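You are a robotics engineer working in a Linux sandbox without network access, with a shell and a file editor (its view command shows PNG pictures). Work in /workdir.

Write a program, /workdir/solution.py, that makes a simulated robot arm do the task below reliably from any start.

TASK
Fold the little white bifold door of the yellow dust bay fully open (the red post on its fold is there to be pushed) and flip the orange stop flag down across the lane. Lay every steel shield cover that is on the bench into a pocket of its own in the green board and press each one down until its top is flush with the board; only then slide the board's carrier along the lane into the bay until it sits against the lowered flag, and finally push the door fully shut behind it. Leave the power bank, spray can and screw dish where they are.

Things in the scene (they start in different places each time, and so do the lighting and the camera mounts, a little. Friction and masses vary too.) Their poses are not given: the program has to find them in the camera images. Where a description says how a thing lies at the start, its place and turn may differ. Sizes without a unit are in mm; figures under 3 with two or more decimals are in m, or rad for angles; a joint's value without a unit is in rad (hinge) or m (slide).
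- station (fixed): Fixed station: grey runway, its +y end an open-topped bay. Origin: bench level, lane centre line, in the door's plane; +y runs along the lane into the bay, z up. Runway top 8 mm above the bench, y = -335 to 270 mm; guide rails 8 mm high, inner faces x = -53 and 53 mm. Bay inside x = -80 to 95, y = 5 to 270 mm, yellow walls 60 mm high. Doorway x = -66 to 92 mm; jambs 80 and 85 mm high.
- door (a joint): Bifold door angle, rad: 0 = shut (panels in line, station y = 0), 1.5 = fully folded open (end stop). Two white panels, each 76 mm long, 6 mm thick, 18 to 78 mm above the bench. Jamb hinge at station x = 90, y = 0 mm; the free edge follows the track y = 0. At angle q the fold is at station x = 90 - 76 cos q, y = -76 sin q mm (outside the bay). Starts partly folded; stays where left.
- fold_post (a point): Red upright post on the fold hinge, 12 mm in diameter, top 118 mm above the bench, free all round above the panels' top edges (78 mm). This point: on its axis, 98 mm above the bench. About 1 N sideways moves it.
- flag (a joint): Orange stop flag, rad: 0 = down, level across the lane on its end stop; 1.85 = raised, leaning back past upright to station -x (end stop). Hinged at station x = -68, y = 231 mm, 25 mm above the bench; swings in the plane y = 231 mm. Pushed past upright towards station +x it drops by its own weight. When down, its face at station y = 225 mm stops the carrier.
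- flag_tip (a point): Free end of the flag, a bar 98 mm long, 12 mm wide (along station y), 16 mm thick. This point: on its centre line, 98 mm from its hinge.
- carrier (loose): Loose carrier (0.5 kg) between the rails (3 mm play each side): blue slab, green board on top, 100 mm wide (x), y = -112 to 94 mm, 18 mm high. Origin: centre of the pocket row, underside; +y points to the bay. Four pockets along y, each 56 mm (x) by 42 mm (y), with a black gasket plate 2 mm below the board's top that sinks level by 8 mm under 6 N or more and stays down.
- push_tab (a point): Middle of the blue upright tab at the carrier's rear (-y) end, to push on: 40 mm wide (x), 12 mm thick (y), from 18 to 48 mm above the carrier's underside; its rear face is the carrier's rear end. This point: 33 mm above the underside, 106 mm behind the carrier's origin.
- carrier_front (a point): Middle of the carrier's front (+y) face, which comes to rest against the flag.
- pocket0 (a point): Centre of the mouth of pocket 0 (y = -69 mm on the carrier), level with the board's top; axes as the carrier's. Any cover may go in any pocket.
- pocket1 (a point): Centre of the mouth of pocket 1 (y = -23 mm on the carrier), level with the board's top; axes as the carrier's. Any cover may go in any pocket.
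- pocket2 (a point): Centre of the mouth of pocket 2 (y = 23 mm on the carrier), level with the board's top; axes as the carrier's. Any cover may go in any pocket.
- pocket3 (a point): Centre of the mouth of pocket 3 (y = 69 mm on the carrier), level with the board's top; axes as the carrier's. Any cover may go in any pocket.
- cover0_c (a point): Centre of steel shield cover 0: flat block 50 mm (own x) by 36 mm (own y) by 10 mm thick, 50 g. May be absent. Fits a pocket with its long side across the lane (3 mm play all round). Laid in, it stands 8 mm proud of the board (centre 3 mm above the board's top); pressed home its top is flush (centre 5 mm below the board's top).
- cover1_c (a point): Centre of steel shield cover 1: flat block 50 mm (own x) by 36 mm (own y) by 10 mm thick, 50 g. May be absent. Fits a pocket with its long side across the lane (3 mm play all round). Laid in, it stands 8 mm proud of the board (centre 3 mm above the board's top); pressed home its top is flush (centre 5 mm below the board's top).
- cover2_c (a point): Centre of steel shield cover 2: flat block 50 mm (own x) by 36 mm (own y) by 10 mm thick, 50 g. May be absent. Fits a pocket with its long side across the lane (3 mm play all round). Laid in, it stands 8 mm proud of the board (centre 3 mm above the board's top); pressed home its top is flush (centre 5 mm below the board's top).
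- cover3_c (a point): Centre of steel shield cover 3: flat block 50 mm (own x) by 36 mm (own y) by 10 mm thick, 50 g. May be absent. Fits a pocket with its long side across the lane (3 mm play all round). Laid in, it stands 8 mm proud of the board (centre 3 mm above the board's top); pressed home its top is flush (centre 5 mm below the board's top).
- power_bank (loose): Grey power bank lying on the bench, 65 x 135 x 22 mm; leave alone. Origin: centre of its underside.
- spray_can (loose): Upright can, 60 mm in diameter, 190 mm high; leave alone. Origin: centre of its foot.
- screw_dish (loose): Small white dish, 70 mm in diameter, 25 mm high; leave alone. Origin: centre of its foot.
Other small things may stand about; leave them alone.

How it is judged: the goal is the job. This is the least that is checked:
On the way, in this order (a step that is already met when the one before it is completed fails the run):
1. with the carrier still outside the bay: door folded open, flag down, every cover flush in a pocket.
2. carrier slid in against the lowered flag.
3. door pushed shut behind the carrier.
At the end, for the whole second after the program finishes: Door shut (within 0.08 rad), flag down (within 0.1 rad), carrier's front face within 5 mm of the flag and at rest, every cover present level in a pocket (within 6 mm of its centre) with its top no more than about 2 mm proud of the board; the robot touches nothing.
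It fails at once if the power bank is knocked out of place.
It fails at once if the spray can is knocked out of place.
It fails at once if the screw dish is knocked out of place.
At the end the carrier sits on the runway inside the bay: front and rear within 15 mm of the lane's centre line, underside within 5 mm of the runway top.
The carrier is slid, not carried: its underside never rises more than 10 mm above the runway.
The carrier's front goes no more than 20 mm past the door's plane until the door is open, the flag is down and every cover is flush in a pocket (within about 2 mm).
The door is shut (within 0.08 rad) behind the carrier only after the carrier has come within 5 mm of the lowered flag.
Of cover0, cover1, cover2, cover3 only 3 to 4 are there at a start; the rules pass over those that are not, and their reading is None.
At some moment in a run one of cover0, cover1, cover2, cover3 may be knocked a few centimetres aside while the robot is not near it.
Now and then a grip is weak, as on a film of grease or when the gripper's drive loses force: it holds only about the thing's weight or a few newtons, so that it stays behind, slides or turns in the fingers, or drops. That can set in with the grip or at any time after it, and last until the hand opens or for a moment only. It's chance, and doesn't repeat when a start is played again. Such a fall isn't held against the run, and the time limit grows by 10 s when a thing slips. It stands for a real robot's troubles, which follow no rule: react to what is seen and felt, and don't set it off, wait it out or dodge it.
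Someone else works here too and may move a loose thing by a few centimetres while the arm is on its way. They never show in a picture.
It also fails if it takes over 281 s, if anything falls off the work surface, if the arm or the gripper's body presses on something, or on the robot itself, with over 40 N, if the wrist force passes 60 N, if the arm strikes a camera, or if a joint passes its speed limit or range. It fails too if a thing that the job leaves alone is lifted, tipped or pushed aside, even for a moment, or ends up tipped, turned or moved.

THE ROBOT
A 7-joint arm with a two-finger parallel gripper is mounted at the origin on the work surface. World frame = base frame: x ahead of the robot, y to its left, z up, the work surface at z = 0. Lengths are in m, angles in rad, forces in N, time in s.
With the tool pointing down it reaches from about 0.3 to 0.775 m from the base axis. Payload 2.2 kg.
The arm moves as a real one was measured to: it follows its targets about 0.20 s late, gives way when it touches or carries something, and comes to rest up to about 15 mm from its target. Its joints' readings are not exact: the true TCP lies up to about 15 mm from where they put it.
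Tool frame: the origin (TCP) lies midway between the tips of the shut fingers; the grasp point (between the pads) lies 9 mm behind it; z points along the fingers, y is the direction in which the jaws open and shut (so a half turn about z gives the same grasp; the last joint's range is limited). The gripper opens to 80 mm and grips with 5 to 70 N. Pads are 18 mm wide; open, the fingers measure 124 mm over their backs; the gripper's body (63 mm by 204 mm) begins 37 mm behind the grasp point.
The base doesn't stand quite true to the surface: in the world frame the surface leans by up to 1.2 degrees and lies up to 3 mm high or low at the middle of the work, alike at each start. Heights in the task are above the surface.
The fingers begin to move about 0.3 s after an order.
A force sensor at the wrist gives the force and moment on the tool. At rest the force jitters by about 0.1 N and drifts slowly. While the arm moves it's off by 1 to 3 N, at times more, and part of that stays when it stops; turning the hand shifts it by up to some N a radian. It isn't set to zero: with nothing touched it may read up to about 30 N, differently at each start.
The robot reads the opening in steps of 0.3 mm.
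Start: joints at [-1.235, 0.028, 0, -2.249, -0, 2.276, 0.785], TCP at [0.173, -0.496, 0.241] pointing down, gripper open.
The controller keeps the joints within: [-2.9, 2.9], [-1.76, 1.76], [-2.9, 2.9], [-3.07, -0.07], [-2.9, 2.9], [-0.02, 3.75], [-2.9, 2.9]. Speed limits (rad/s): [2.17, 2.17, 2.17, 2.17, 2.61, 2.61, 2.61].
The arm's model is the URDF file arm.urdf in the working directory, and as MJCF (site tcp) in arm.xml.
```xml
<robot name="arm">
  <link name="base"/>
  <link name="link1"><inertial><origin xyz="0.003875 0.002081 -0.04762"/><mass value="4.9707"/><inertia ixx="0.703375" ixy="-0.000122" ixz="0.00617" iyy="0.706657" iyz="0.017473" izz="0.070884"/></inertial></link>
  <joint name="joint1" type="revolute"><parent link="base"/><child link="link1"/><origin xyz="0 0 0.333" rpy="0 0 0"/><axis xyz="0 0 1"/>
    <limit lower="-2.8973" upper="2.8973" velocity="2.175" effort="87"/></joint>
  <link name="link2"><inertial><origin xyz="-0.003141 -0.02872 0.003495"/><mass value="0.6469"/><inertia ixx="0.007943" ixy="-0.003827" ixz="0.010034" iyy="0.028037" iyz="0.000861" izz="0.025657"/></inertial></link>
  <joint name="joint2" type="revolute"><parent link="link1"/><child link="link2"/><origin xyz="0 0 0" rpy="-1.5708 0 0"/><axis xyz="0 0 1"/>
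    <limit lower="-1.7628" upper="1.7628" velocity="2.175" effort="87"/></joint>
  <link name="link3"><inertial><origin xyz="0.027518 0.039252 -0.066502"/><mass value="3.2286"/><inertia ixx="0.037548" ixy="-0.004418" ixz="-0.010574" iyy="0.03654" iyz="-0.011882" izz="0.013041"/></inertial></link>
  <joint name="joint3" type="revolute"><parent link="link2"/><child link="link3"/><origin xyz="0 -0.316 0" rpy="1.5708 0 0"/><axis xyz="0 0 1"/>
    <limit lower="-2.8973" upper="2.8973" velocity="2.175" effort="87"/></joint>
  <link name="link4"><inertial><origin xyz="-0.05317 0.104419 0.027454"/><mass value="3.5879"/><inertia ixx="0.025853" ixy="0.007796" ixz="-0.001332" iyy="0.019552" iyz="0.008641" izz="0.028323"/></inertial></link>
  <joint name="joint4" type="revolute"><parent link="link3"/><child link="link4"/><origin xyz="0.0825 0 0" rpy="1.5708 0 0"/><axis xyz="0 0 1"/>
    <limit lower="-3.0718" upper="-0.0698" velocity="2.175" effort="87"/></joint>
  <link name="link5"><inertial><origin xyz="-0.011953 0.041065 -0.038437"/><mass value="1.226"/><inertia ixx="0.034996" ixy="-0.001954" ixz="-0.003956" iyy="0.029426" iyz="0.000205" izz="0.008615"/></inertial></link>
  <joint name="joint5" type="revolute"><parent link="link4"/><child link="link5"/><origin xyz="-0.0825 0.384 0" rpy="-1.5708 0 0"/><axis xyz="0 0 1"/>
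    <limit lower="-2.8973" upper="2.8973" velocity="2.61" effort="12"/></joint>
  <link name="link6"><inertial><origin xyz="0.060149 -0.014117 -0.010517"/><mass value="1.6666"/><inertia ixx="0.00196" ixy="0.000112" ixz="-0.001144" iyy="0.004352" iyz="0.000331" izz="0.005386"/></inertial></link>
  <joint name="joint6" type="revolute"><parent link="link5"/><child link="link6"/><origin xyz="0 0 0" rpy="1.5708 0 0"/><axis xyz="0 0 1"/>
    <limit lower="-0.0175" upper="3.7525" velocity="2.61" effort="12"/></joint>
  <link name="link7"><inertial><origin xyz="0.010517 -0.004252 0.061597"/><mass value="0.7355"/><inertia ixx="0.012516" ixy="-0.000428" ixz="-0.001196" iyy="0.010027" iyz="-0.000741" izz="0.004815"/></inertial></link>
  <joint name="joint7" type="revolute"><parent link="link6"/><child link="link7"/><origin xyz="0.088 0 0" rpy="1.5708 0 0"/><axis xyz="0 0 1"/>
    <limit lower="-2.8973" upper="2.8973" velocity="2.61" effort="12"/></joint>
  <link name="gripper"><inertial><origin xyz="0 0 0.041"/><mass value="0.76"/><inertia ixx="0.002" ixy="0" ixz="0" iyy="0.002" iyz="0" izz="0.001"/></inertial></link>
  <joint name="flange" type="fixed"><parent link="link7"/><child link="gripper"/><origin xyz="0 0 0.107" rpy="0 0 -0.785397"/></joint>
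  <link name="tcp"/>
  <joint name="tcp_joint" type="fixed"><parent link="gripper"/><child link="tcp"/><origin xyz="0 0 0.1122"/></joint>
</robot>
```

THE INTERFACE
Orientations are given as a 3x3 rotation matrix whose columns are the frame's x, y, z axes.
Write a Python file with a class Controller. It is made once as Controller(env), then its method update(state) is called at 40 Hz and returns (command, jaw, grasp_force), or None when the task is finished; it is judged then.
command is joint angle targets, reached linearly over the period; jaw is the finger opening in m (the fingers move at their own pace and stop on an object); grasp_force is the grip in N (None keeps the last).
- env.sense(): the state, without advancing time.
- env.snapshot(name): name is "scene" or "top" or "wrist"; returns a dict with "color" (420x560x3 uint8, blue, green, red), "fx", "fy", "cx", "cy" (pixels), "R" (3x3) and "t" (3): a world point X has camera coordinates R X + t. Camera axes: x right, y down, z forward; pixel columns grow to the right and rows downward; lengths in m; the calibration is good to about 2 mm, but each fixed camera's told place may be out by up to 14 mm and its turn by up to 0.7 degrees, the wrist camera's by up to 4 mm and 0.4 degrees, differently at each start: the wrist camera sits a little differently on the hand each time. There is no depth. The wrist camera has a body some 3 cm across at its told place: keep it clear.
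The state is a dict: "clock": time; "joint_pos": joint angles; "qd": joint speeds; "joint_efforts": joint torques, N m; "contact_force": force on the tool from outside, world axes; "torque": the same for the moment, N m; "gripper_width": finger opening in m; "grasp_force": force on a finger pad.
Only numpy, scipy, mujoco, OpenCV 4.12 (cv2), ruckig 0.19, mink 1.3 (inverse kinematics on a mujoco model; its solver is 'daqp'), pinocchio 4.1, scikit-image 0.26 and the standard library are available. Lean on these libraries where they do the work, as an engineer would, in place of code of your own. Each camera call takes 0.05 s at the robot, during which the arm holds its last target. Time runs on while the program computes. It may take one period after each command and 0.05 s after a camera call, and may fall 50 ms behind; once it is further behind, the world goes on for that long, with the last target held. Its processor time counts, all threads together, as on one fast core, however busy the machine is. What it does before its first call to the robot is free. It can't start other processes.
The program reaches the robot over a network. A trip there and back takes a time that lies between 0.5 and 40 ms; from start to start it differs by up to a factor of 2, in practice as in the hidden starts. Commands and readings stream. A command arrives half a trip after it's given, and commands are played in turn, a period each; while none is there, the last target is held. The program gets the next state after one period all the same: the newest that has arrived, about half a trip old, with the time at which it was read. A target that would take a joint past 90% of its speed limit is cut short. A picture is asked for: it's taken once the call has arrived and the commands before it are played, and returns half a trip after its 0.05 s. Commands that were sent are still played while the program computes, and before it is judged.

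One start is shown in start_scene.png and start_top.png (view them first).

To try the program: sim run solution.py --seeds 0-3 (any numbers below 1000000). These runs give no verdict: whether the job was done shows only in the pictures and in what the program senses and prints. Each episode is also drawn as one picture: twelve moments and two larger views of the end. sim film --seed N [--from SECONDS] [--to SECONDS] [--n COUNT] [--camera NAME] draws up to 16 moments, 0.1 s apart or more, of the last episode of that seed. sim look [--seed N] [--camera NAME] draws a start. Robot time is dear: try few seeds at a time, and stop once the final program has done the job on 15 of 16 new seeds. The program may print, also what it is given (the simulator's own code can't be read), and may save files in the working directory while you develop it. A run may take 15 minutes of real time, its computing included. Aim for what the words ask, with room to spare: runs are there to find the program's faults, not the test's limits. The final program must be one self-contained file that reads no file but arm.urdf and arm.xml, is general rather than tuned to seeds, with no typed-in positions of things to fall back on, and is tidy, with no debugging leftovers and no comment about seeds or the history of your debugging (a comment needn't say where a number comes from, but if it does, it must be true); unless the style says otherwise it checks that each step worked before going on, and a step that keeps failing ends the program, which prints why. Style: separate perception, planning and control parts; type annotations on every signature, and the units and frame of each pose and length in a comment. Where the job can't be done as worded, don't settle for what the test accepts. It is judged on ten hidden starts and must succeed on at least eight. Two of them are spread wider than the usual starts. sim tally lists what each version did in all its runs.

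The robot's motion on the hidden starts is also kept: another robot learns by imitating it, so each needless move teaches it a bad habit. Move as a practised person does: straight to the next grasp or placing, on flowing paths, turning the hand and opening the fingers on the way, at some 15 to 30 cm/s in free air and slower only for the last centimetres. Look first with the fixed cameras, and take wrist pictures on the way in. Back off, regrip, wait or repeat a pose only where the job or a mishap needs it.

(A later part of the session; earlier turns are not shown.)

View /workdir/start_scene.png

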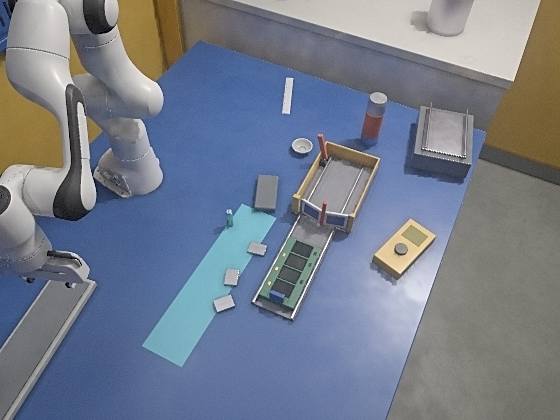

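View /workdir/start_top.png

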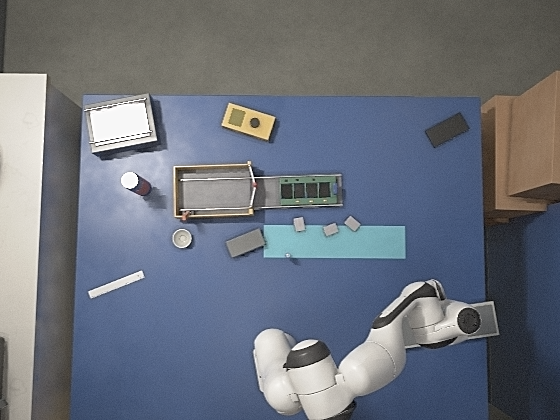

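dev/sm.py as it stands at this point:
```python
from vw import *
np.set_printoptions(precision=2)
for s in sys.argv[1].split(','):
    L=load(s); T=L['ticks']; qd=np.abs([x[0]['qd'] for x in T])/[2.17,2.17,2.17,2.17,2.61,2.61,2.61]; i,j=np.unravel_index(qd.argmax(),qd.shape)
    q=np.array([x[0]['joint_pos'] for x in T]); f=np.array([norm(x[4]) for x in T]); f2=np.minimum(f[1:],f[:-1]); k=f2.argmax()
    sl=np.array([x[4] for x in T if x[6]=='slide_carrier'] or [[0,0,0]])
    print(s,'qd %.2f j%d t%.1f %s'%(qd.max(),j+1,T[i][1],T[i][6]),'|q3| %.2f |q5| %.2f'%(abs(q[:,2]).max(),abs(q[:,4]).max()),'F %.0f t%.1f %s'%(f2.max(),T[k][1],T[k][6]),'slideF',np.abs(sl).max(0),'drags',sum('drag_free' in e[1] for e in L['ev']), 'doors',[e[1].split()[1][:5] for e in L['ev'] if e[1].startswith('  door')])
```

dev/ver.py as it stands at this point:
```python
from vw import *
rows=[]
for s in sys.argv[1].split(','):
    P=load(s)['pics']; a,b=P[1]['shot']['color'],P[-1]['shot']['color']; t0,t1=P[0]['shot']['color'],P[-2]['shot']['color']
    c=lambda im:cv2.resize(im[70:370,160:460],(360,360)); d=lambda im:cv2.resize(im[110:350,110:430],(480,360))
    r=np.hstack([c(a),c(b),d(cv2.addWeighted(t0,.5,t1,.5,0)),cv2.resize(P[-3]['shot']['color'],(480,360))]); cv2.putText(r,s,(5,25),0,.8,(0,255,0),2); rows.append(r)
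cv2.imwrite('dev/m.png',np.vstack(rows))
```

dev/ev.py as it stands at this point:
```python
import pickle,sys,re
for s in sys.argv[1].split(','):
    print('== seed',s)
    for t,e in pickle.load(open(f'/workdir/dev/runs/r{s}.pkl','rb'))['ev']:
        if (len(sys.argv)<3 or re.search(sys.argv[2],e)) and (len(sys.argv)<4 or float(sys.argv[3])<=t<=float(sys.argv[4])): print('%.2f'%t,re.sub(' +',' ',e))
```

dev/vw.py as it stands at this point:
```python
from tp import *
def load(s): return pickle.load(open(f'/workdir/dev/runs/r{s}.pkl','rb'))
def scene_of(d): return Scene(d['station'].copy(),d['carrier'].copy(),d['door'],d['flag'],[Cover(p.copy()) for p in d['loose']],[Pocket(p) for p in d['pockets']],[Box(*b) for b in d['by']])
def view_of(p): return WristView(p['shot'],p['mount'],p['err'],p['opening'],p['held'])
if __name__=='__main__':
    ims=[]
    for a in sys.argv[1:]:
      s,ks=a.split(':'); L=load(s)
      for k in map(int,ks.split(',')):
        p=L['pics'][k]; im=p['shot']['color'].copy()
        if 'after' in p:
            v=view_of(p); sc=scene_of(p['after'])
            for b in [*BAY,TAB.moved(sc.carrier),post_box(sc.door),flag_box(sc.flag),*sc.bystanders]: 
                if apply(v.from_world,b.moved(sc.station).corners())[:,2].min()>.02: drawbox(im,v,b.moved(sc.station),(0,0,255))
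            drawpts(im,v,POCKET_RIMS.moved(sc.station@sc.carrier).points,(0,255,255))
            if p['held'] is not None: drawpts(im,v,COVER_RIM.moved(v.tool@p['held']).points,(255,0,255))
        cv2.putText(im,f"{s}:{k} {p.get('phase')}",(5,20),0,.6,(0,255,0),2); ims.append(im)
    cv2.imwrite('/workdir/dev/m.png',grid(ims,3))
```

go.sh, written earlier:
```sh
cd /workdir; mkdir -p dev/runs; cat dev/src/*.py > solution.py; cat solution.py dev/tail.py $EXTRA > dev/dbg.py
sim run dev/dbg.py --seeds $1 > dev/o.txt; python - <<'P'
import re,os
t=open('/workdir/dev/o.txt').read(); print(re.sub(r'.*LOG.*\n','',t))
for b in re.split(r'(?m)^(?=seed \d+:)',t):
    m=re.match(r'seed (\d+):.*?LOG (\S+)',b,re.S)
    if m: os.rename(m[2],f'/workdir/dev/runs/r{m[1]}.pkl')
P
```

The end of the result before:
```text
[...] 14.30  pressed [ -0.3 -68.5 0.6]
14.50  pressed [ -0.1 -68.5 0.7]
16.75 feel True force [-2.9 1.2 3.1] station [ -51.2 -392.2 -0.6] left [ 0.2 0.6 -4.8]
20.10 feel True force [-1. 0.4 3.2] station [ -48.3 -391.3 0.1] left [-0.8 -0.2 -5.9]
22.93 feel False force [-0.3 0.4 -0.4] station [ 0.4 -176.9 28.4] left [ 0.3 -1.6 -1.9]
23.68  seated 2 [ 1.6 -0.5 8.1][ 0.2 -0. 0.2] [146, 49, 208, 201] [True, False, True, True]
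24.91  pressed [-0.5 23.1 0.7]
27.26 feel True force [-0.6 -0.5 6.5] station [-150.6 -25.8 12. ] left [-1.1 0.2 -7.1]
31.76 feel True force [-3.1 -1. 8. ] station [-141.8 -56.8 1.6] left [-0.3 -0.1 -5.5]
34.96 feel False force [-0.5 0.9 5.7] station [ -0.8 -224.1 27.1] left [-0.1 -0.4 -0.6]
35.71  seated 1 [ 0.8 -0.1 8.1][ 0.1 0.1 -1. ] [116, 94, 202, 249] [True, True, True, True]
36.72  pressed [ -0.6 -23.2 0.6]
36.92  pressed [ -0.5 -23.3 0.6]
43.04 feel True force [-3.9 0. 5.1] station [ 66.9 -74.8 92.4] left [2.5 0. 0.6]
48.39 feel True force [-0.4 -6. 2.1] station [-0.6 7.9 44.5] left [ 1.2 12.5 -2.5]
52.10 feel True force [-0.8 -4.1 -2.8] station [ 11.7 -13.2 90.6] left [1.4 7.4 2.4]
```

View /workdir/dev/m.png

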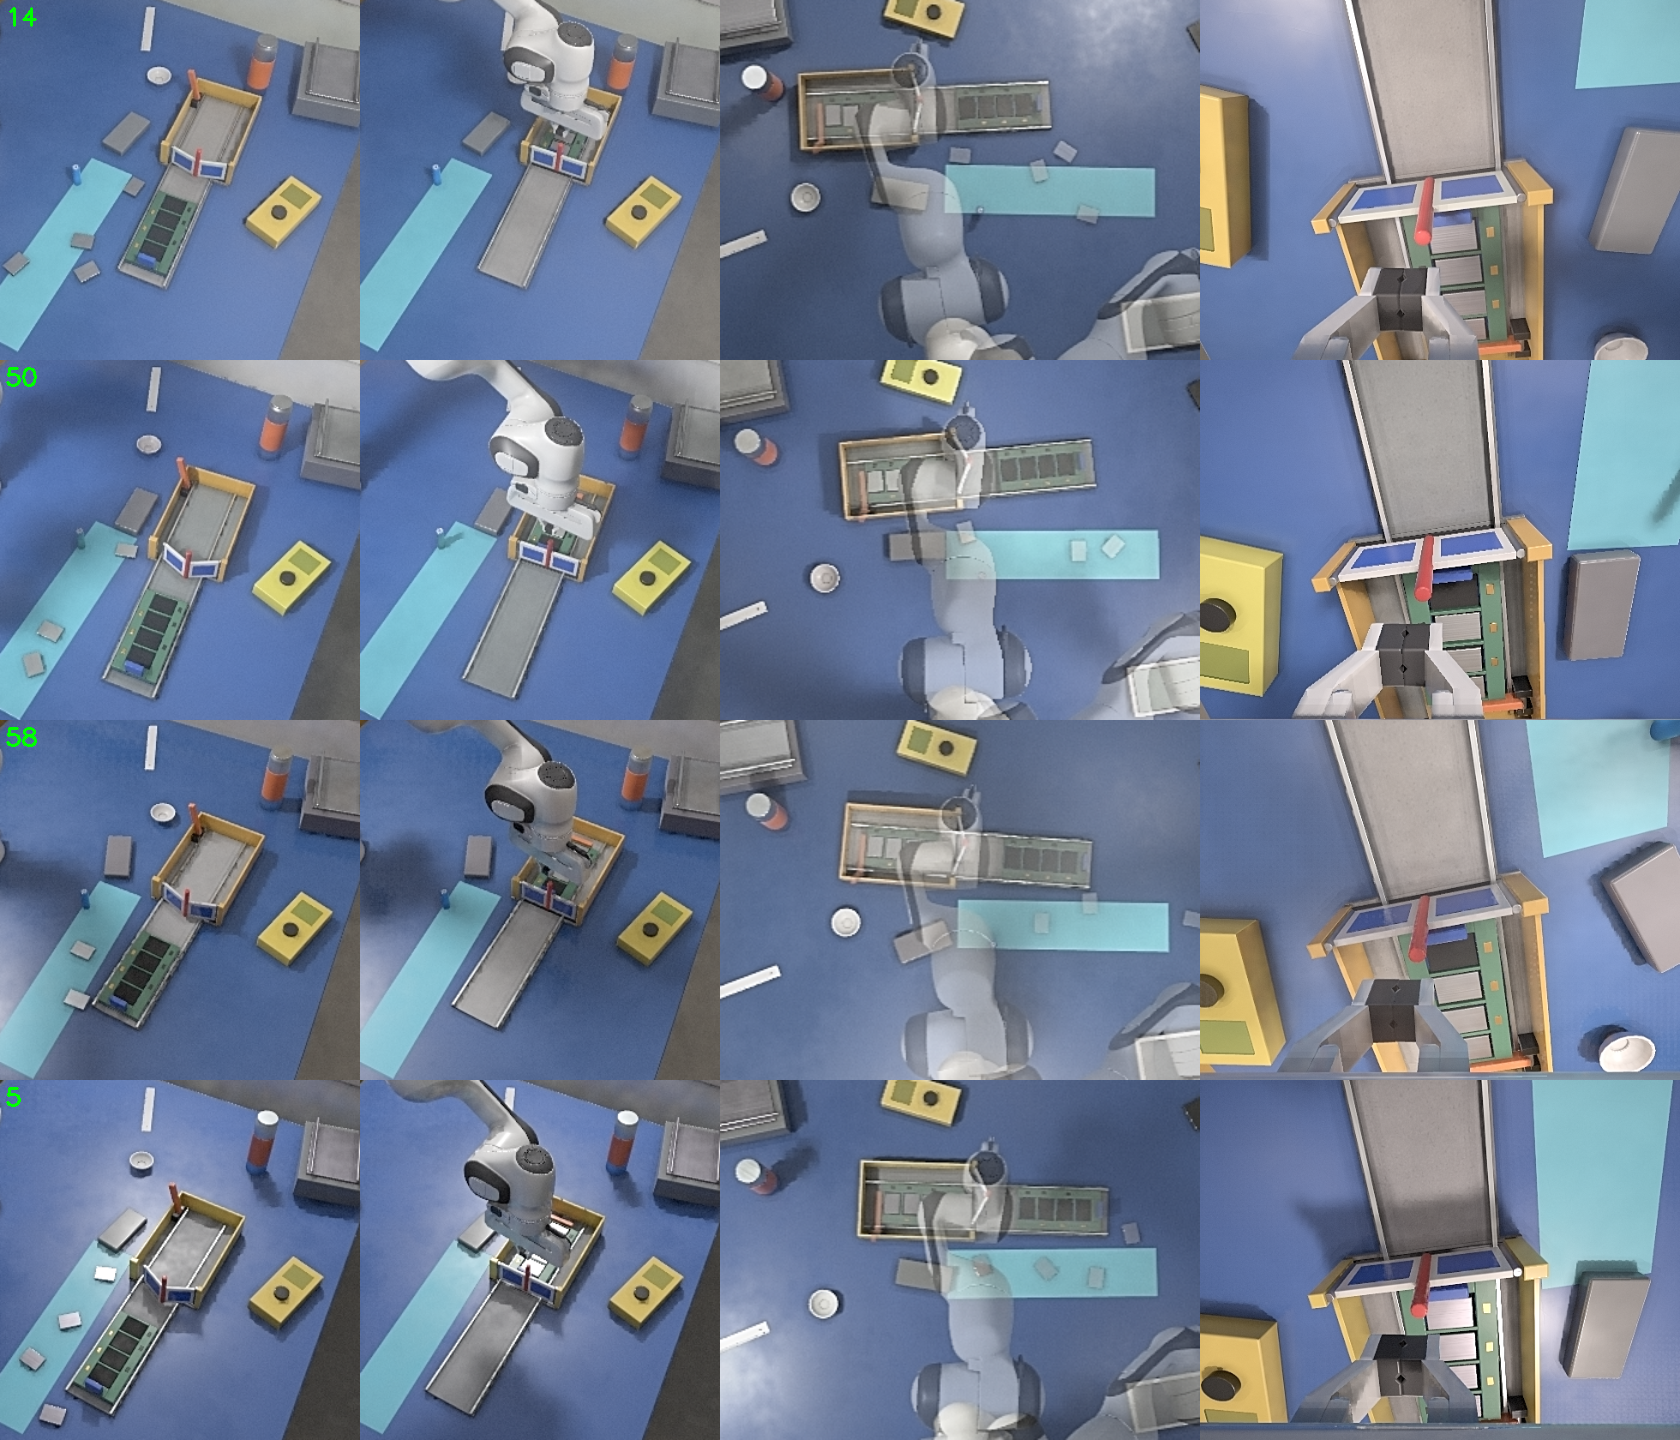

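```bash
cd /workdir && cat > dev/inj.py <<'E'

_C2=Controller
class Controller(_C2):
    plan=[-0.058,-0.025,None,-0.075]; done=set(); until=-1
    def update(s,st):
        r=super().update(st); j=_J.get('job')
        if r is None or j is None: return r
        a=s.arm; n=sum(p is not Pocket.EMPTY for p in j.scene.pockets)
        if j.held is not None and n not in s.done and n<4:
            p=apply(inverse(j.scene.station),a.path.at(a.path.time+.25)[:3]); x=s.plan[n]
            if (x is not None and p[0]>x) or (x is None and abs(p[0])<.008):
                s.done.add(n); s.until=a.time+.12; s.w=j.held_width+.008; _say('INJECT',n)
        return (r[0],s.w,r[2]) if a.time<s.until else r
E
EXTRA=dev/inj.py bash dev/go.sh 1,7; python dev/sm.py 1,7; python dev/ver.py 1,7
```

```text
seed 1: ran (71.88 s, 0.14 s of it while the program computed)
  peaks (forces smoothed over 0.04 s; joint_speed as a share of its limit): {'wrist_N': 14.37, 'joint_speed': 0.69}; upsets: ['cover2 knocked at 55.4 s']
  printed:
    5.4 trying again: the cover slipped out of the fingers
    19.3 trying again: the cover slipped out of the fingers
    31.8 trying again: the cover slipped out of the fingers
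    38.5 trying again: the cover slipped out of the fingers
    46.5 trying again: the cover does not go down
    70.4 done: covers flush, carrier against the flag, door shut
seed 7: ran (75.83 s, 0.06 s of it while the program computed)
  peaks (forces smoothed over 0.04 s; joint_speed as a share of its limit): {'wrist_N': 15.03, 'joint_speed': 0.64}; upsets: ['cover1 knocked at 59.8 s']
  printed:
    5.4 trying again: the cover slipped out of the fingers
    18.7 trying again: the cover slipped out of the fingers
    30.8 trying again: the cover slipped out of the fingers
    41.4 trying again: the cover slipped out of the fingers
    50.8 trying again: the cover does not go down
    74.4 done: covers flush, carrier against the flag, door shut
seed 1 drawn, picture: /workdir/pics/film_40_1.png
seed 7 drawn, picture: /workdir/pics/film_40_7.png
2 run

1 qd 0.69 j7 t15.5 approach |q3| 0.27 |q5| 0.31 F 13 t34.3 press slideF [3.46 8.17 5.28] drags 0 doors ['1.490', '0.0']
7 qd 0.64 j4 t46.4 lay_in |q3| 0.28 |q5| 0.24 F 14 t50.7 press slideF [3.23 9.9  5.41] drags 0 doors ['1.493', '0.0']
```

```bash
cd /workdir && python dev/ev.py 1 . 4 56 | cut -c1-175 | grep -v "held \[" ; python dev/ev.py 7 . 40 60 | cut -c1-175; python - <<'E'
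import sys,os; sys.path.insert(0,'dev')
from vw import *
a=[]
for s in (1,7):
    L=load(s); ks=[k for k,p in enumerate(L['pics']) if p.get('phase')=='recover']; a.append(f"{s}:"+','.join(map(str,ks)))
print(a); os.system('python dev/vw.py '+' '.join(a))
E
```

View /workdir/dev/m.png

```text
== seed 1
4.73 INJECT 0
4.83 look 6 69 0 carrier [ 579.2 -119.2 11.2][-0.2 -0.1 5.4] rel [ -0.5 -200.3] tool [-110.5 -218.9 41.1] ms 22
5.28 look 7 138 0 carrier [ 580.9 -119.1 11.8][ 0.2 -0.8 5.6] rel [ -0.5 -200.3] tool [ -19.2 -145.2 45. ] ms 19
5.38 !! trying again: the cover slipped out of the fingers
5.38 > recover [] [569.7 -49.5 49.4]
6.33 look 8 209 0 carrier [ 581.3 -120.3 12.1][ 0.2 -0.9 5.6] rel [ -0.5 -200.8] tool [ -0.1 -131.1 85.1] ms 14
6.33  covers ['[ 460.6 -136.2 11.6]9.3'] 3
6.40 > approach [] [572.5 -51. 88.5]
7.28 look 9 237 7 carrier [ 580.3 -120.2 11.6][ 0.2 -0.9 5.6] rel [ -0.4 -201.8] tool [ -51.1 -162.6 72.8] ms 20
7.28  covers ['*[ 459.2 -136.1 11. ]9.3'] 3
7.78 look 10 155 0 carrier [ 579.3 -119.8 10.7][ 0.2 -0.8 5.7] rel [ -0.5 -201.6] tool [ -98.7 -193.3 61.9] ms 18
7.78  covers ['*[ 457.9 -135.9 10.6]9.8'] 3
7.85 > take [] [ 473.5 -126.7 61.1]
9.10 feel True force [-3.1 1.3 8.4] station [-122.2 -204.7 0.8] left [-0.5 -1.1 -5.9]
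9.63  grip 50 66 ground 2.0
9.63 > lay_in [] [ 458.1 -136.9 4.1]
9.65 look 11 43 0 carrier [ 579.1 -118. 11. ][ 0.2 -0.8 5.8] rel [ -0.5 -201.1] tool [-122.8 -207.8 2.9] ms 12
10.85 look 12 177 0 carrier [ 580.6 -118.5 11.8][ 0.3 -0.8 5.7] rel [ -0.4 -201.3] tool [ -52. -164.1 45.9] ms 20
11.31 look 13 135 0 carrier [ 581.1 -118.9 12. ][ 0.3 -0.8 5.7] rel [ -0.4 -201.4] tool [ -9.4 -135.3 45.2] ms 22
12.23 feel False force [-0.2 0.5 0.2] station [ -0.7 -131.4 27.8] left [ 0.3 0.5 -1.3]
12.61 > press [3] [573.9 -48.1 31.3]
12.98 look 14 131 0 carrier [ 581. -119.7 11.6][ 0.3 -0.8 5.7] rel [ -0.4 -201.9] tool [ 2. -131.3 37.3] ms 23
12.98  seated 3 None [0, 44, 37, 135] [False, False, False, True]
14.21  pressed [-0.1 69.1 0.1]
14.33 > approach [] [574.5 -51.1 31.4]
14.93 look 15 178 0 carrier [ 580.1 -119.7 11.3][ 0.3 -0.9 5.6] rel [ -0.4 -201.8] tool [ -59.5 -177. 42.8] ms 18
14.93  covers [] 2
15.43 look 16 0 0 carrier [ 580.1 -119.7 11.3][ 0.3 -0.9 5.6] rel [ -0.4 -201.8] tool [-161.7 -244.9 52.5] ms 25
15.43  covers ['[ 491.2 -102.8 12.9]10.8'] 3
15.68 look 17 0 0 carrier [ 580.1 -119.7 11.3][ 0.3 -0.9 5.6] rel [ -0.4 -201.8] tool [-206. -276.5 56.6] ms 24
15.68  covers ['*[ 372.8 -218.3 8.8]9.1'] 3
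15.76 > take [] [ 378.2 -216.5 56.7]
17.03 feel True force [-3.1 2.1 8.4] station [-217.2 -280.3 0.2] left [ 0.8 0.5 -5.1]
17.56  grip 50 66 ground 2.1
17.56 > lay_in [] [ 373.5 -218. 2.4]
17.58 look 18 0 0 carrier [ 580.1 -119.7 11.3][ 0.3 -0.9 5.6] rel [ -0.4 -201.8] tool [-215.8 -279.6 2.7] ms 21
18.66 INJECT 1
18.71 look 19 161 0 carrier [ 578.6 -119.8 10.2][ 0.3 -0.9 5.7] rel [ -0.5 -201.9] tool [ -83.5 -275.2 75.3] ms 17
19.16 look 20 92 0 carrier [ 578.3 -121.2 10.9][ 0.3 -0.9 5.6] rel [ -0.5 -202.2] tool [ -2.3 -266.9 65.6] ms 15
19.27 !! trying again: the cover slipped out of the fingers
19.27 > recover [] [ 584. -184.4 53.4]
20.19 look 21 187 0 carrier [ 578.4 -122. 9.9][ 0.2 -0.9 5.6] rel [ -0.5 -202.7] tool [ -0. -272.2 85.8] ms 13
20.19  covers ['[ 490.7 -103.4 10.6]10.0', '[ 574.5 -191.4 37.7]36.1'] 3
20.27 > approach [] [ 583.8 -190.3 86.8]
20.29 look 22 183 0 carrier [ 578.6 -122.1 9.9][ 0.2 -0.9 5.6] rel [ -0.5 -202.8] tool [ -0.9 -270.4 84.6] ms 13
20.29  covers ['*[ 574.6 -191.3 37.6]36.0'] 3
20.39 look 23 211 0 carrier [ 578.7 -122.1 9.9][ 0.1 -1. 5.5] rel [ -0.5 -202.8] tool [ -1. -269.3 84.1] ms 17
20.39  covers ['*[ 574.6 -191.4 37.9]36.2'] 3
20.47 > take [] [ 583. -188.6 85.9]
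21.72 feel True force [-1.7 0.2 3.9] station [ -11.1 -271.4 26.9] left [ 0.1 0.1 -5.2]
22.24  grip 50 66 ground 0.9
22.24 > lay_in [] [ 575. -191.6 30.2]
22.27 look 24 66 0 carrier [ 578.5 -121.1 9.4][ 0.1 -1. 5.5] rel [ -0.5 -202.4] tool [ -10.4 -272.2 29.1] ms 14
22.34 look 25 61 0 carrier [ 578.6 -121. 9.3][ 0.1 -1. 5.5] rel [ -0.5 -202.4] tool [ -10.4 -272.3 29.2] ms 20
22.49 look 26 63 0 carrier [ 578.8 -121. 9.4][ 0.1 -1. 5.5] rel [ -0.5 -202.4] tool [ -10.4 -272.2 29.4] ms 22
23.19 feel False force [-4.3 1. 9.6] station [ -0.9 -271.7 29. ] left [ 0.8 0.3 -2.5]
23.57 > press [0] [ 585.9 -189.9 30.7]
23.94 look 27 88 0 carrier [ 579.1 -121. 8.6][ 0.1 -1. 5.7] rel [ -0.4 -202.4] tool [ 1.1 -272. 38.3] ms 18
23.94  seated 0 [0.5 2.3 8. ][ 0. -0. -0.1] [137, 67, 0, 0] [True, False, False, False]
24.92  pressed [ -0.6 -68.1 1.9]
25.12  pressed [ -0.4 -68.2 2. ]
25.27 > approach [] [ 586.1 -189.8 30.1]
26.54 look 28 0 0 carrier [ 579.1 -121. 8.6][ 0.1 -1. 5.7] rel [ -0.4 -202.4] tool [ -92.9 -436.4 85.7] ms 17
26.54  covers [] 2
27.04 look 29 0 0 carrier [ 579.1 -121. 8.6][ 0.1 -1. 5.7] rel [ -0.4 -202.4] tool [-154.4 -546.5 86.3] ms 18
27.04  covers ['*[ 437.3 -512. 8.4]11.6'] 2
27.43 look 30 0 0 carrier [ 579.1 -121. 8.6][ 0.1 -1. 5.7] rel [ -0.4 -202.4] tool [-169.8 -567.1 55.5] ms 16
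27.43  covers ['*[ 436.8 -511.9 8.5]11.7'] 2
27.50 > take [] [ 442.7 -505. 53.2]
28.75 feel True force [-2.5 2.6 5.6] station [-180.2 -577.2 2.2] left [-0.5 -0.1 -5.4]
29.27  grip 50 66 ground 0.1
29.27 > lay_in [] [ 437.6 -512.1 0.1]
29.30 look 31 0 0 carrier [ 579.1 -121. 8.6][ 0.1 -1. 5.7] rel [ -0.4 -202.4] tool [-180.1 -577.6 3.3] ms 21
31.15 INJECT 2
31.18 look 32 108 0 carrier [ 580. -121. 8.4][ 0.1 -1. 5.9] rel [ -0.4 -202.5] tool [ -42.1 -272.2 75.1] ms 17
31.62 look 33 161 0 carrier [ 580.9 -121.4 11.2][ 0.1 -1.1 6. ] rel [ -0.4 -202.6] tool [ -4.2 -184.3 66.3] ms 19
31.77 !! trying again: the cover slipped out of the fingers
31.77 > recover [] [ 575. -102.4 51.8]
32.65 look 34 210 0 carrier [ 580.9 -121.8 11.5][ 0.1 -1.1 6. ] rel [ -0.4 -202.8] tool [ 0.3 -179.2 85.2] ms 19
32.65  covers ['[ 491.9 -104.8 12. ]10.1', '[575.5 -99.7 39. ]35.6'] 2
32.65 > press [2] [577.7 -98.4 88.7]
33.17 look 35 181 0 carrier [ 580.9 -121.1 11.6][ 0.1 -1.1 6. ] rel [ -0.4 -202.5] tool [ -1.5 -179.5 50.5] ms 21
33.17  seated 2 [-2.5 -0.8 8.1][ 0. -0.1 -0.6] [134, 41, 153, 142] [True, False, True, True]
34.23  pressed [-1.1 23.1 -0.2]
34.42  pressed [-0.9 23.1 -0.1]
34.58 > approach [] [579.3 -98.6 32. ]
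35.33 look 36 235 0 carrier [ 581.1 -120.7 11.1][ 0.1 -1. 5.9] rel [ -0.4 -202.3] tool [ -31.4 -180.7 45.6] ms 13
35.33  covers ['*[ 491.6 -104.3 13.5]11.9'] 1
35.83 look 37 228 0 carrier [ 580.9 -120.3 10.9][ 0.1 -1. 5.9] rel [ -0.4 -202.1] tool [ -68.1 -178.6 55.1] ms 15
35.83  covers ['*[ 491. -104.5 12.8]11.4'] 1
35.91 > take [] [ 504.7 -105.5 57.6]
37.23 feel True force [-3.1 1. 6.3] station [ -86.9 -176.6 1. ] left [-0.5 -0.7 -5.7]
37.76  grip 36 52 ground 0.4
37.76 > lay_in [] [ 492.1 -105.4 4.8]
37.78 look 38 98 0 carrier [ 581.1 -118.4 11.2][ 0.2 -1. 6.1] rel [ -0.4 -201.5] tool [ -87.6 -179.2 3. ] ms 12
37.91 INJECT 3
38.08 look 39 118 0 carrier [ 581.3 -118.6 11.4][ 0.2 -0.9 6. ] rel [ -0.4 -201.6] tool [ -87.1 -178.6 11. ] ms 12
38.53 !! trying again: the cover slipped out of the fingers
38.53 > recover [] [ 560.1 -132.7 52. ]
39.43 look 40 280 0 carrier [ 580.2 -122.4 10.7][ 0.1 -0.9 5.8] rel [ -0.4 -202.3] tool [ 1.2 -222.9 92.8] ms 14
39.43  covers [] 0
40.26 look 41 303 11 carrier [ 580.2 -123.3 11.1][ 0.1 -0.8 5.8] rel [ -0.3 -202.9] tool [ -20.2 -209.7 170.6] ms 14
40.26  covers ['[ 488. -112.4 11.1]9.3'] 1
40.33 > approach [] [ 557.7 -132.2 171.8]
40.46 look 42 304 7 carrier [ 580.3 -123.2 11.1][ 0.1 -0.8 5.7] rel [ -0.3 -203. ] tool [ -21.5 -209.4 168.7] ms 17
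40.46  covers ['*[ 487.9 -112.4 11.5]9.6'] 1
40.96 look 43 291 0 carrier [ 580.7 -121.2 11.1][ 0.1 -0.8 5.8] rel [ -0.3 -202.5] tool [ -61.6 -195.6 102.7] ms 17
40.96  covers ['*[ 489.3 -110.8 12.7]10.8'] 1
41.03 > take [] [ 508. -119. 90.1]
42.33 feel True force [-2.3 0.8 5. ] station [ -88.6 -182.4 0.5] left [-0.8 -0.7 -5.3]
42.86  grip 36 52 ground -0.1
42.86 > lay_in [] [ 490.2 -111.6 4.2]
42.88 look 44 89 0 carrier [ 580.9 -118.6 11. ][ 0.2 -0.8 6. ] rel [ -0.3 -202.9] tool [ -89.8 -186.4 2.4] ms 44
43.18 look 45 107 0 carrier [ 581.1 -118.8 11.2][ 0.2 -0.8 6. ] rel [ -0.3 -203. ] tool [ -89.4 -186.3 10.4] ms 15
43.64 look 46 202 0 carrier [ 580.4 -121.1 11. ][ 0.2 -0.8 5.9] rel [ -0.3 -203.6] tool [ -20.4 -214.4 49. ] ms 20
44.34 feel False force [ 0.3 0.2 -0.1] station [ 1.5 -228.2 29.3] left [-0.5 -0.1 -2. ]
44.69 > press [1] [ 583.9 -145.4 30.1]
45.07 look 47 136 0 carrier [ 580.2 -121.8 10.8][ 0.2 -0.8 5.9] rel [ -0.3 -204. ] tool [ 1.2 -227.9 37.9] ms 20
45.07  seated 1 [ 2.9 -0.7 7.9][-0. -0.2 0.2] [138, 191, 255, 254] [True, True, True, True]
46.47  pressed [ -0.9 -23.7 9.2]
46.49 !! trying again: the cover does not go down
46.49 > recover [] [ 581.6 -145.6 38.2]
47.42 look 48 248 0 carrier [ 579.9 -122.2 10.5][ 0.2 -0.8 6. ] rel [ -0.3 -204.1] tool [ 1.6 -226.2 88.8] ms 22
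47.42  covers ['[ 586.6 -145.7 37.9]35.4'] 1
47.49 > approach [] [ 581.3 -144.3 89.9]
48.24 look 49 224 0 carrier [ 580.4 -121.8 11.2][ 0.2 -0.7 5.9] rel [ -0.3 -203.9] tool [ 1.8 -226.2 85.1] ms 16
48.24  covers ['*[ 586.2 -144.8 36.6]33.5'] 1
48.74 look 50 241 0 carrier [ 580.9 -121.8 11.7][ 0.1 -0.8 6. ] rel [ -0.2 -203.9] tool [ 3.3 -226.1 84.1] ms 13
48.74  covers ['*[ 586.9 -144.9 37.5]33.8'] 1
48.82 > take [] [ 586.3 -142.8 87.7]
50.22 feel True force [-2.2 0.1 3.5] station [ 3.7 -228.3 25.7] left [ 0. 0.8 -5.2]
50.74  grip 50 66 ground -1.7
50.74 > lay_in [] [ 588.1 -144.1 31.3]
50.77 look 51 106 0 carrier [ 580.4 -121.9 10.8][ 0.2 -0.7 6.1] rel [ -0.2 -203.9] tool [ 5.4 -226.8 28.5] ms 15
50.84 look 52 110 0 carrier [ 580.3 -121.8 10.7][ 0.3 -0.7 6.1] rel [ -0.2 -203.9] tool [ 5.3 -227. 28.6] ms 14
51.02 look 53 110 0 carrier [ 580.5 -121.8 10.9][ 0.4 -0.6 6.1] rel [ -0.2 -203.9] tool [ 4.3 -227. 29.4] ms 20
51.70 feel False force [-0.1 0. -0.7] station [ -1.1 -227.1 31.6] left [ 1. -0.5 -1.7]
52.08 > press [1] [ 582.1 -145.5 34.3]
52.45 look 54 152 0 carrier [ 580.4 -121.9 10.8][ 0.3 -0.6 6. ] rel [ -0.2 -204. ] tool [ 1.9 -228.2 41.5] ms 18
52.45  seated 1 [-0.4 -1.9 8. ][-0.1 0. 0.1] [122, 153, 151, 0] [True, True, True, False]
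53.55  pressed [ -0.9 -22.6 0.2]
53.60  pressed [ -0.6 -22.7 0.3]
53.80  pressed [ -0.6 -22.7 0.3]
53.92 > lower_flag [] [ 583. -145.1 30.3]
55.40 look 55 0 67 carrier [ 583.3 -120.3 15.3][ 0.4 -0.7 5.6] rel [ -0.2 -204. ] tool [-72.9 3.7 96.9] ms 19
56.00 look 56 0 65 carrier [ 583.7 -113.9 15.7][ 0.4 -0.7 5.5] rel [ -0.2 -204. ] tool [-111.9 142.8 101.1] ms 17
== seed 7
40.12 feel False force [0.2 0.1 0.3] station [ -78.7 -253.7 1. ] left [-0. -0.3 -3. ]
40.65  grip 36 52 ground 1.3
40.65 > lay_in [] [ 482.8 -105.1 13.2]
40.67 look 42 78 0 carrier [563.3 -42.9 11. ][ 0.4 -0.4 -2.6] rel [ 0.5 -189.6] tool [ -77.3 -255.2 11.1] ms 14
40.67  held [-1.7 -0.1 -7.2] ('[-0.5 0.8 -7.2]', 5.2, -0.0)
40.73 INJECT 3
40.95 look 43 83 0 carrier [563.4 -43. 11.2][ 0.4 -0.4 -2.6] rel [ 0.6 -189.6] tool [ -78.3 -255. 15.9] ms 18
40.95  held [-0.5 0.8 -7.2] ('[-0.5 0.8 -7.2]', 5.2, -0.0)
41.35 !! trying again: the cover slipped out of the fingers
41.35 > recover [] [532.7 -77.5 51.6]
42.25 look 44 298 0 carrier [564.1 -45.7 11.2][ 0.4 -0.5 -2.8] rel [ 0.6 -190.2] tool [ -1.6 -209.8 90.3] ms 12
42.25  covers [] 0
43.08 look 45 311 9 carrier [564.1 -46.8 11.9][ 0.4 -0.5 -2.9] rel [ 0.6 -189.3] tool [ -29. -220.3 171.4] ms 16
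43.08  covers ['[ 476.3 -105.9 20.7]17.9'] 1
43.16 > approach [] [530.6 -77.2 173.3]
43.21 look 46 310 9 carrier [564.1 -46.8 11.9][ 0.3 -0.5 -2.9] rel [ 0.7 -189.1] tool [ -30.3 -220. 169.3] ms 19
43.21  covers ['*[ 476.5 -105.9 20.9]18.0'] 1
43.71 look 47 291 0 carrier [563.8 -45.1 11.7][ 0.3 -0.4 -2.7] rel [ 0.7 -188.6] tool [ -54.8 -237.4 118.6] ms 14
43.71  covers ['*[ 471.5 -104.3 12.1]9.4'] 1
43.78 > take [] [496.4 -97.2 103.8]
45.18 feel True force [-4.2 -0. 9.9] station [ -87.7 -252.4 -0.5] left [-0.1 0.7 -5.7]
45.71  grip 36 52 ground 0.6
45.71 > lay_in [] [ 473.1 -103.8 4.3]
45.73 look 48 62 0 carrier [563.3 -42.7 11.1][ 0.3 -0.5 -2.5] rel [ 0.7 -188.2] tool [ -87. -252.9 2.2] ms 17
45.73  held [-1.5 0.1 -7.8] None
46.03 look 49 73 0 carrier [563.4 -42.7 11. ][ 0.3 -0.5 -2.5] rel [ 0.7 -188.2] tool [ -86.8 -253. 10.5] ms 18
46.03  held [-1.5 0.1 -7.8] ('[ -2. 0.2 -10. ]', 16.0, 0.3)
46.51 look 50 201 0 carrier [563.9 -45. 11.2][ 0.3 -0.6 -2.6] rel [ 0.7 -188.8] tool [ -21.7 -218.7 48.3] ms 24
46.51  held [-1.5 0.1 -7.8] ('[-2.2 0.2 -9.2]', 16.9, 0.2)
48.11 feel False force [-0.1 0.2 -0.2] station [ -0.9 -211.7 29.4] left [ 0.9 -0.1 -1.2]
48.46 > press [1] [561.9 -68.1 32.1]
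48.83 look 51 139 0 carrier [564.8 -45.6 11.2][ 0.3 -0.6 -2.7] rel [ 0.7 -189.1] tool [ 0.7 -211.8 38.3] ms 15
48.83  seated 1 None [134, 148, 152, 141] [True, True, True, True]
50.81  pressed [ -0.1 -22.8 9.4]
50.83 !! trying again: the cover does not go down
50.83 > recover [] [563.2 -68.6 38.8]
51.76 look 52 262 0 carrier [564.3 -45.2 11.5][ 0.3 -0.7 -2.7] rel [ 0.7 -189. ] tool [ 2.1 -212. 87.8] ms 19
51.76  covers ['[569.2 -68.4 39.5]36.0'] 1
51.83 > approach [] [562.2 -68.6 90. ]
52.58 look 53 244 0 carrier [564.5 -44.6 11.9][ 0.4 -0.7 -2.7] rel [ 0.7 -188.6] tool [ 3.4 -210.9 83.4] ms 17
52.58  covers ['*[569.6 -67.8 41.2]37.5'] 1
53.09 look 54 254 0 carrier [564.6 -44.6 12.4][ 0.5 -0.7 -2.6] rel [ 0.7 -188.6] tool [ 7. -209. 84.9] ms 22
53.09  covers ['*[568.7 -67.9 39.7]35.4'] 1
53.17 > take [] [569.5 -64.8 88.5]
54.59 feel True force [-2.8 -0.2 4.2] station [ 6.4 -211.6 26. ] left [-0.2 0.4 -4.3]
55.12  grip 50 66 ground -3.0
55.12 > lay_in [] [569.7 -67.1 32.2]
55.14 look 55 111 0 carrier [564.2 -44.9 11.6][ 0.6 -0.7 -2.6] rel [ 0.7 -188.7] tool [ 7.4 -210.4 28.7] ms 13
55.14  held [ 0.8 0.1 -4.1] ('[-0.3 0.8 -4.1]', 2.1, -0.8)
55.22 look 56 110 0 carrier [564.2 -44.9 11.6][ 0.6 -0.7 -2.6] rel [ 0.7 -188.7] tool [ 7.4 -210.4 28.7] ms 19
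55.22  held [-0.3 0.8 -4.1] ('[-0.3 0.8 -4.1]', 2.1, -0.8)
55.39 look 57 113 0 carrier [564.3 -44.9 11.9][ 0.6 -0.7 -2.6] rel [ 0.7 -188.6] tool [ 6.6 -210.7 29.5] ms 23
55.39  held [-0.3 0.8 -4.1] ('[-0.3 0.8 -4.1]', 2.1, -0.8)
56.09 feel False force [-0.2 0.1 -0.6] station [ 0.1 -212.1 31.9] left [ 1.2 -0. -2. ]
56.47 > press [1] [563. -68.5 35.2]
56.84 look 58 146 0 carrier [564.4 -44.8 11.7][ 0.6 -0.7 -2.6] rel [ 0.7 -188.6] tool [ 3.3 -212.2 41.6] ms 22
56.84  seated 1 [ 0.1 -2. 8.1][ 0.2 -0. -0.2] [125, 136, 148, 0] [True, True, True, False]
58.12  pressed [ -0.7 -23.4 0.3]
58.22 > lower_flag [] [562.9 -68.2 30.6]
59.62 look 59 16 66 carrier [568.1 -41.3 15.4][ 0.7 -0.7 -2.8] rel [ 0.7 -188.8] tool [-68.7 -1.8 99.6] ms 22
['1:8,21,34,40,41,48', '7:7,20,33,44,45,52']
```

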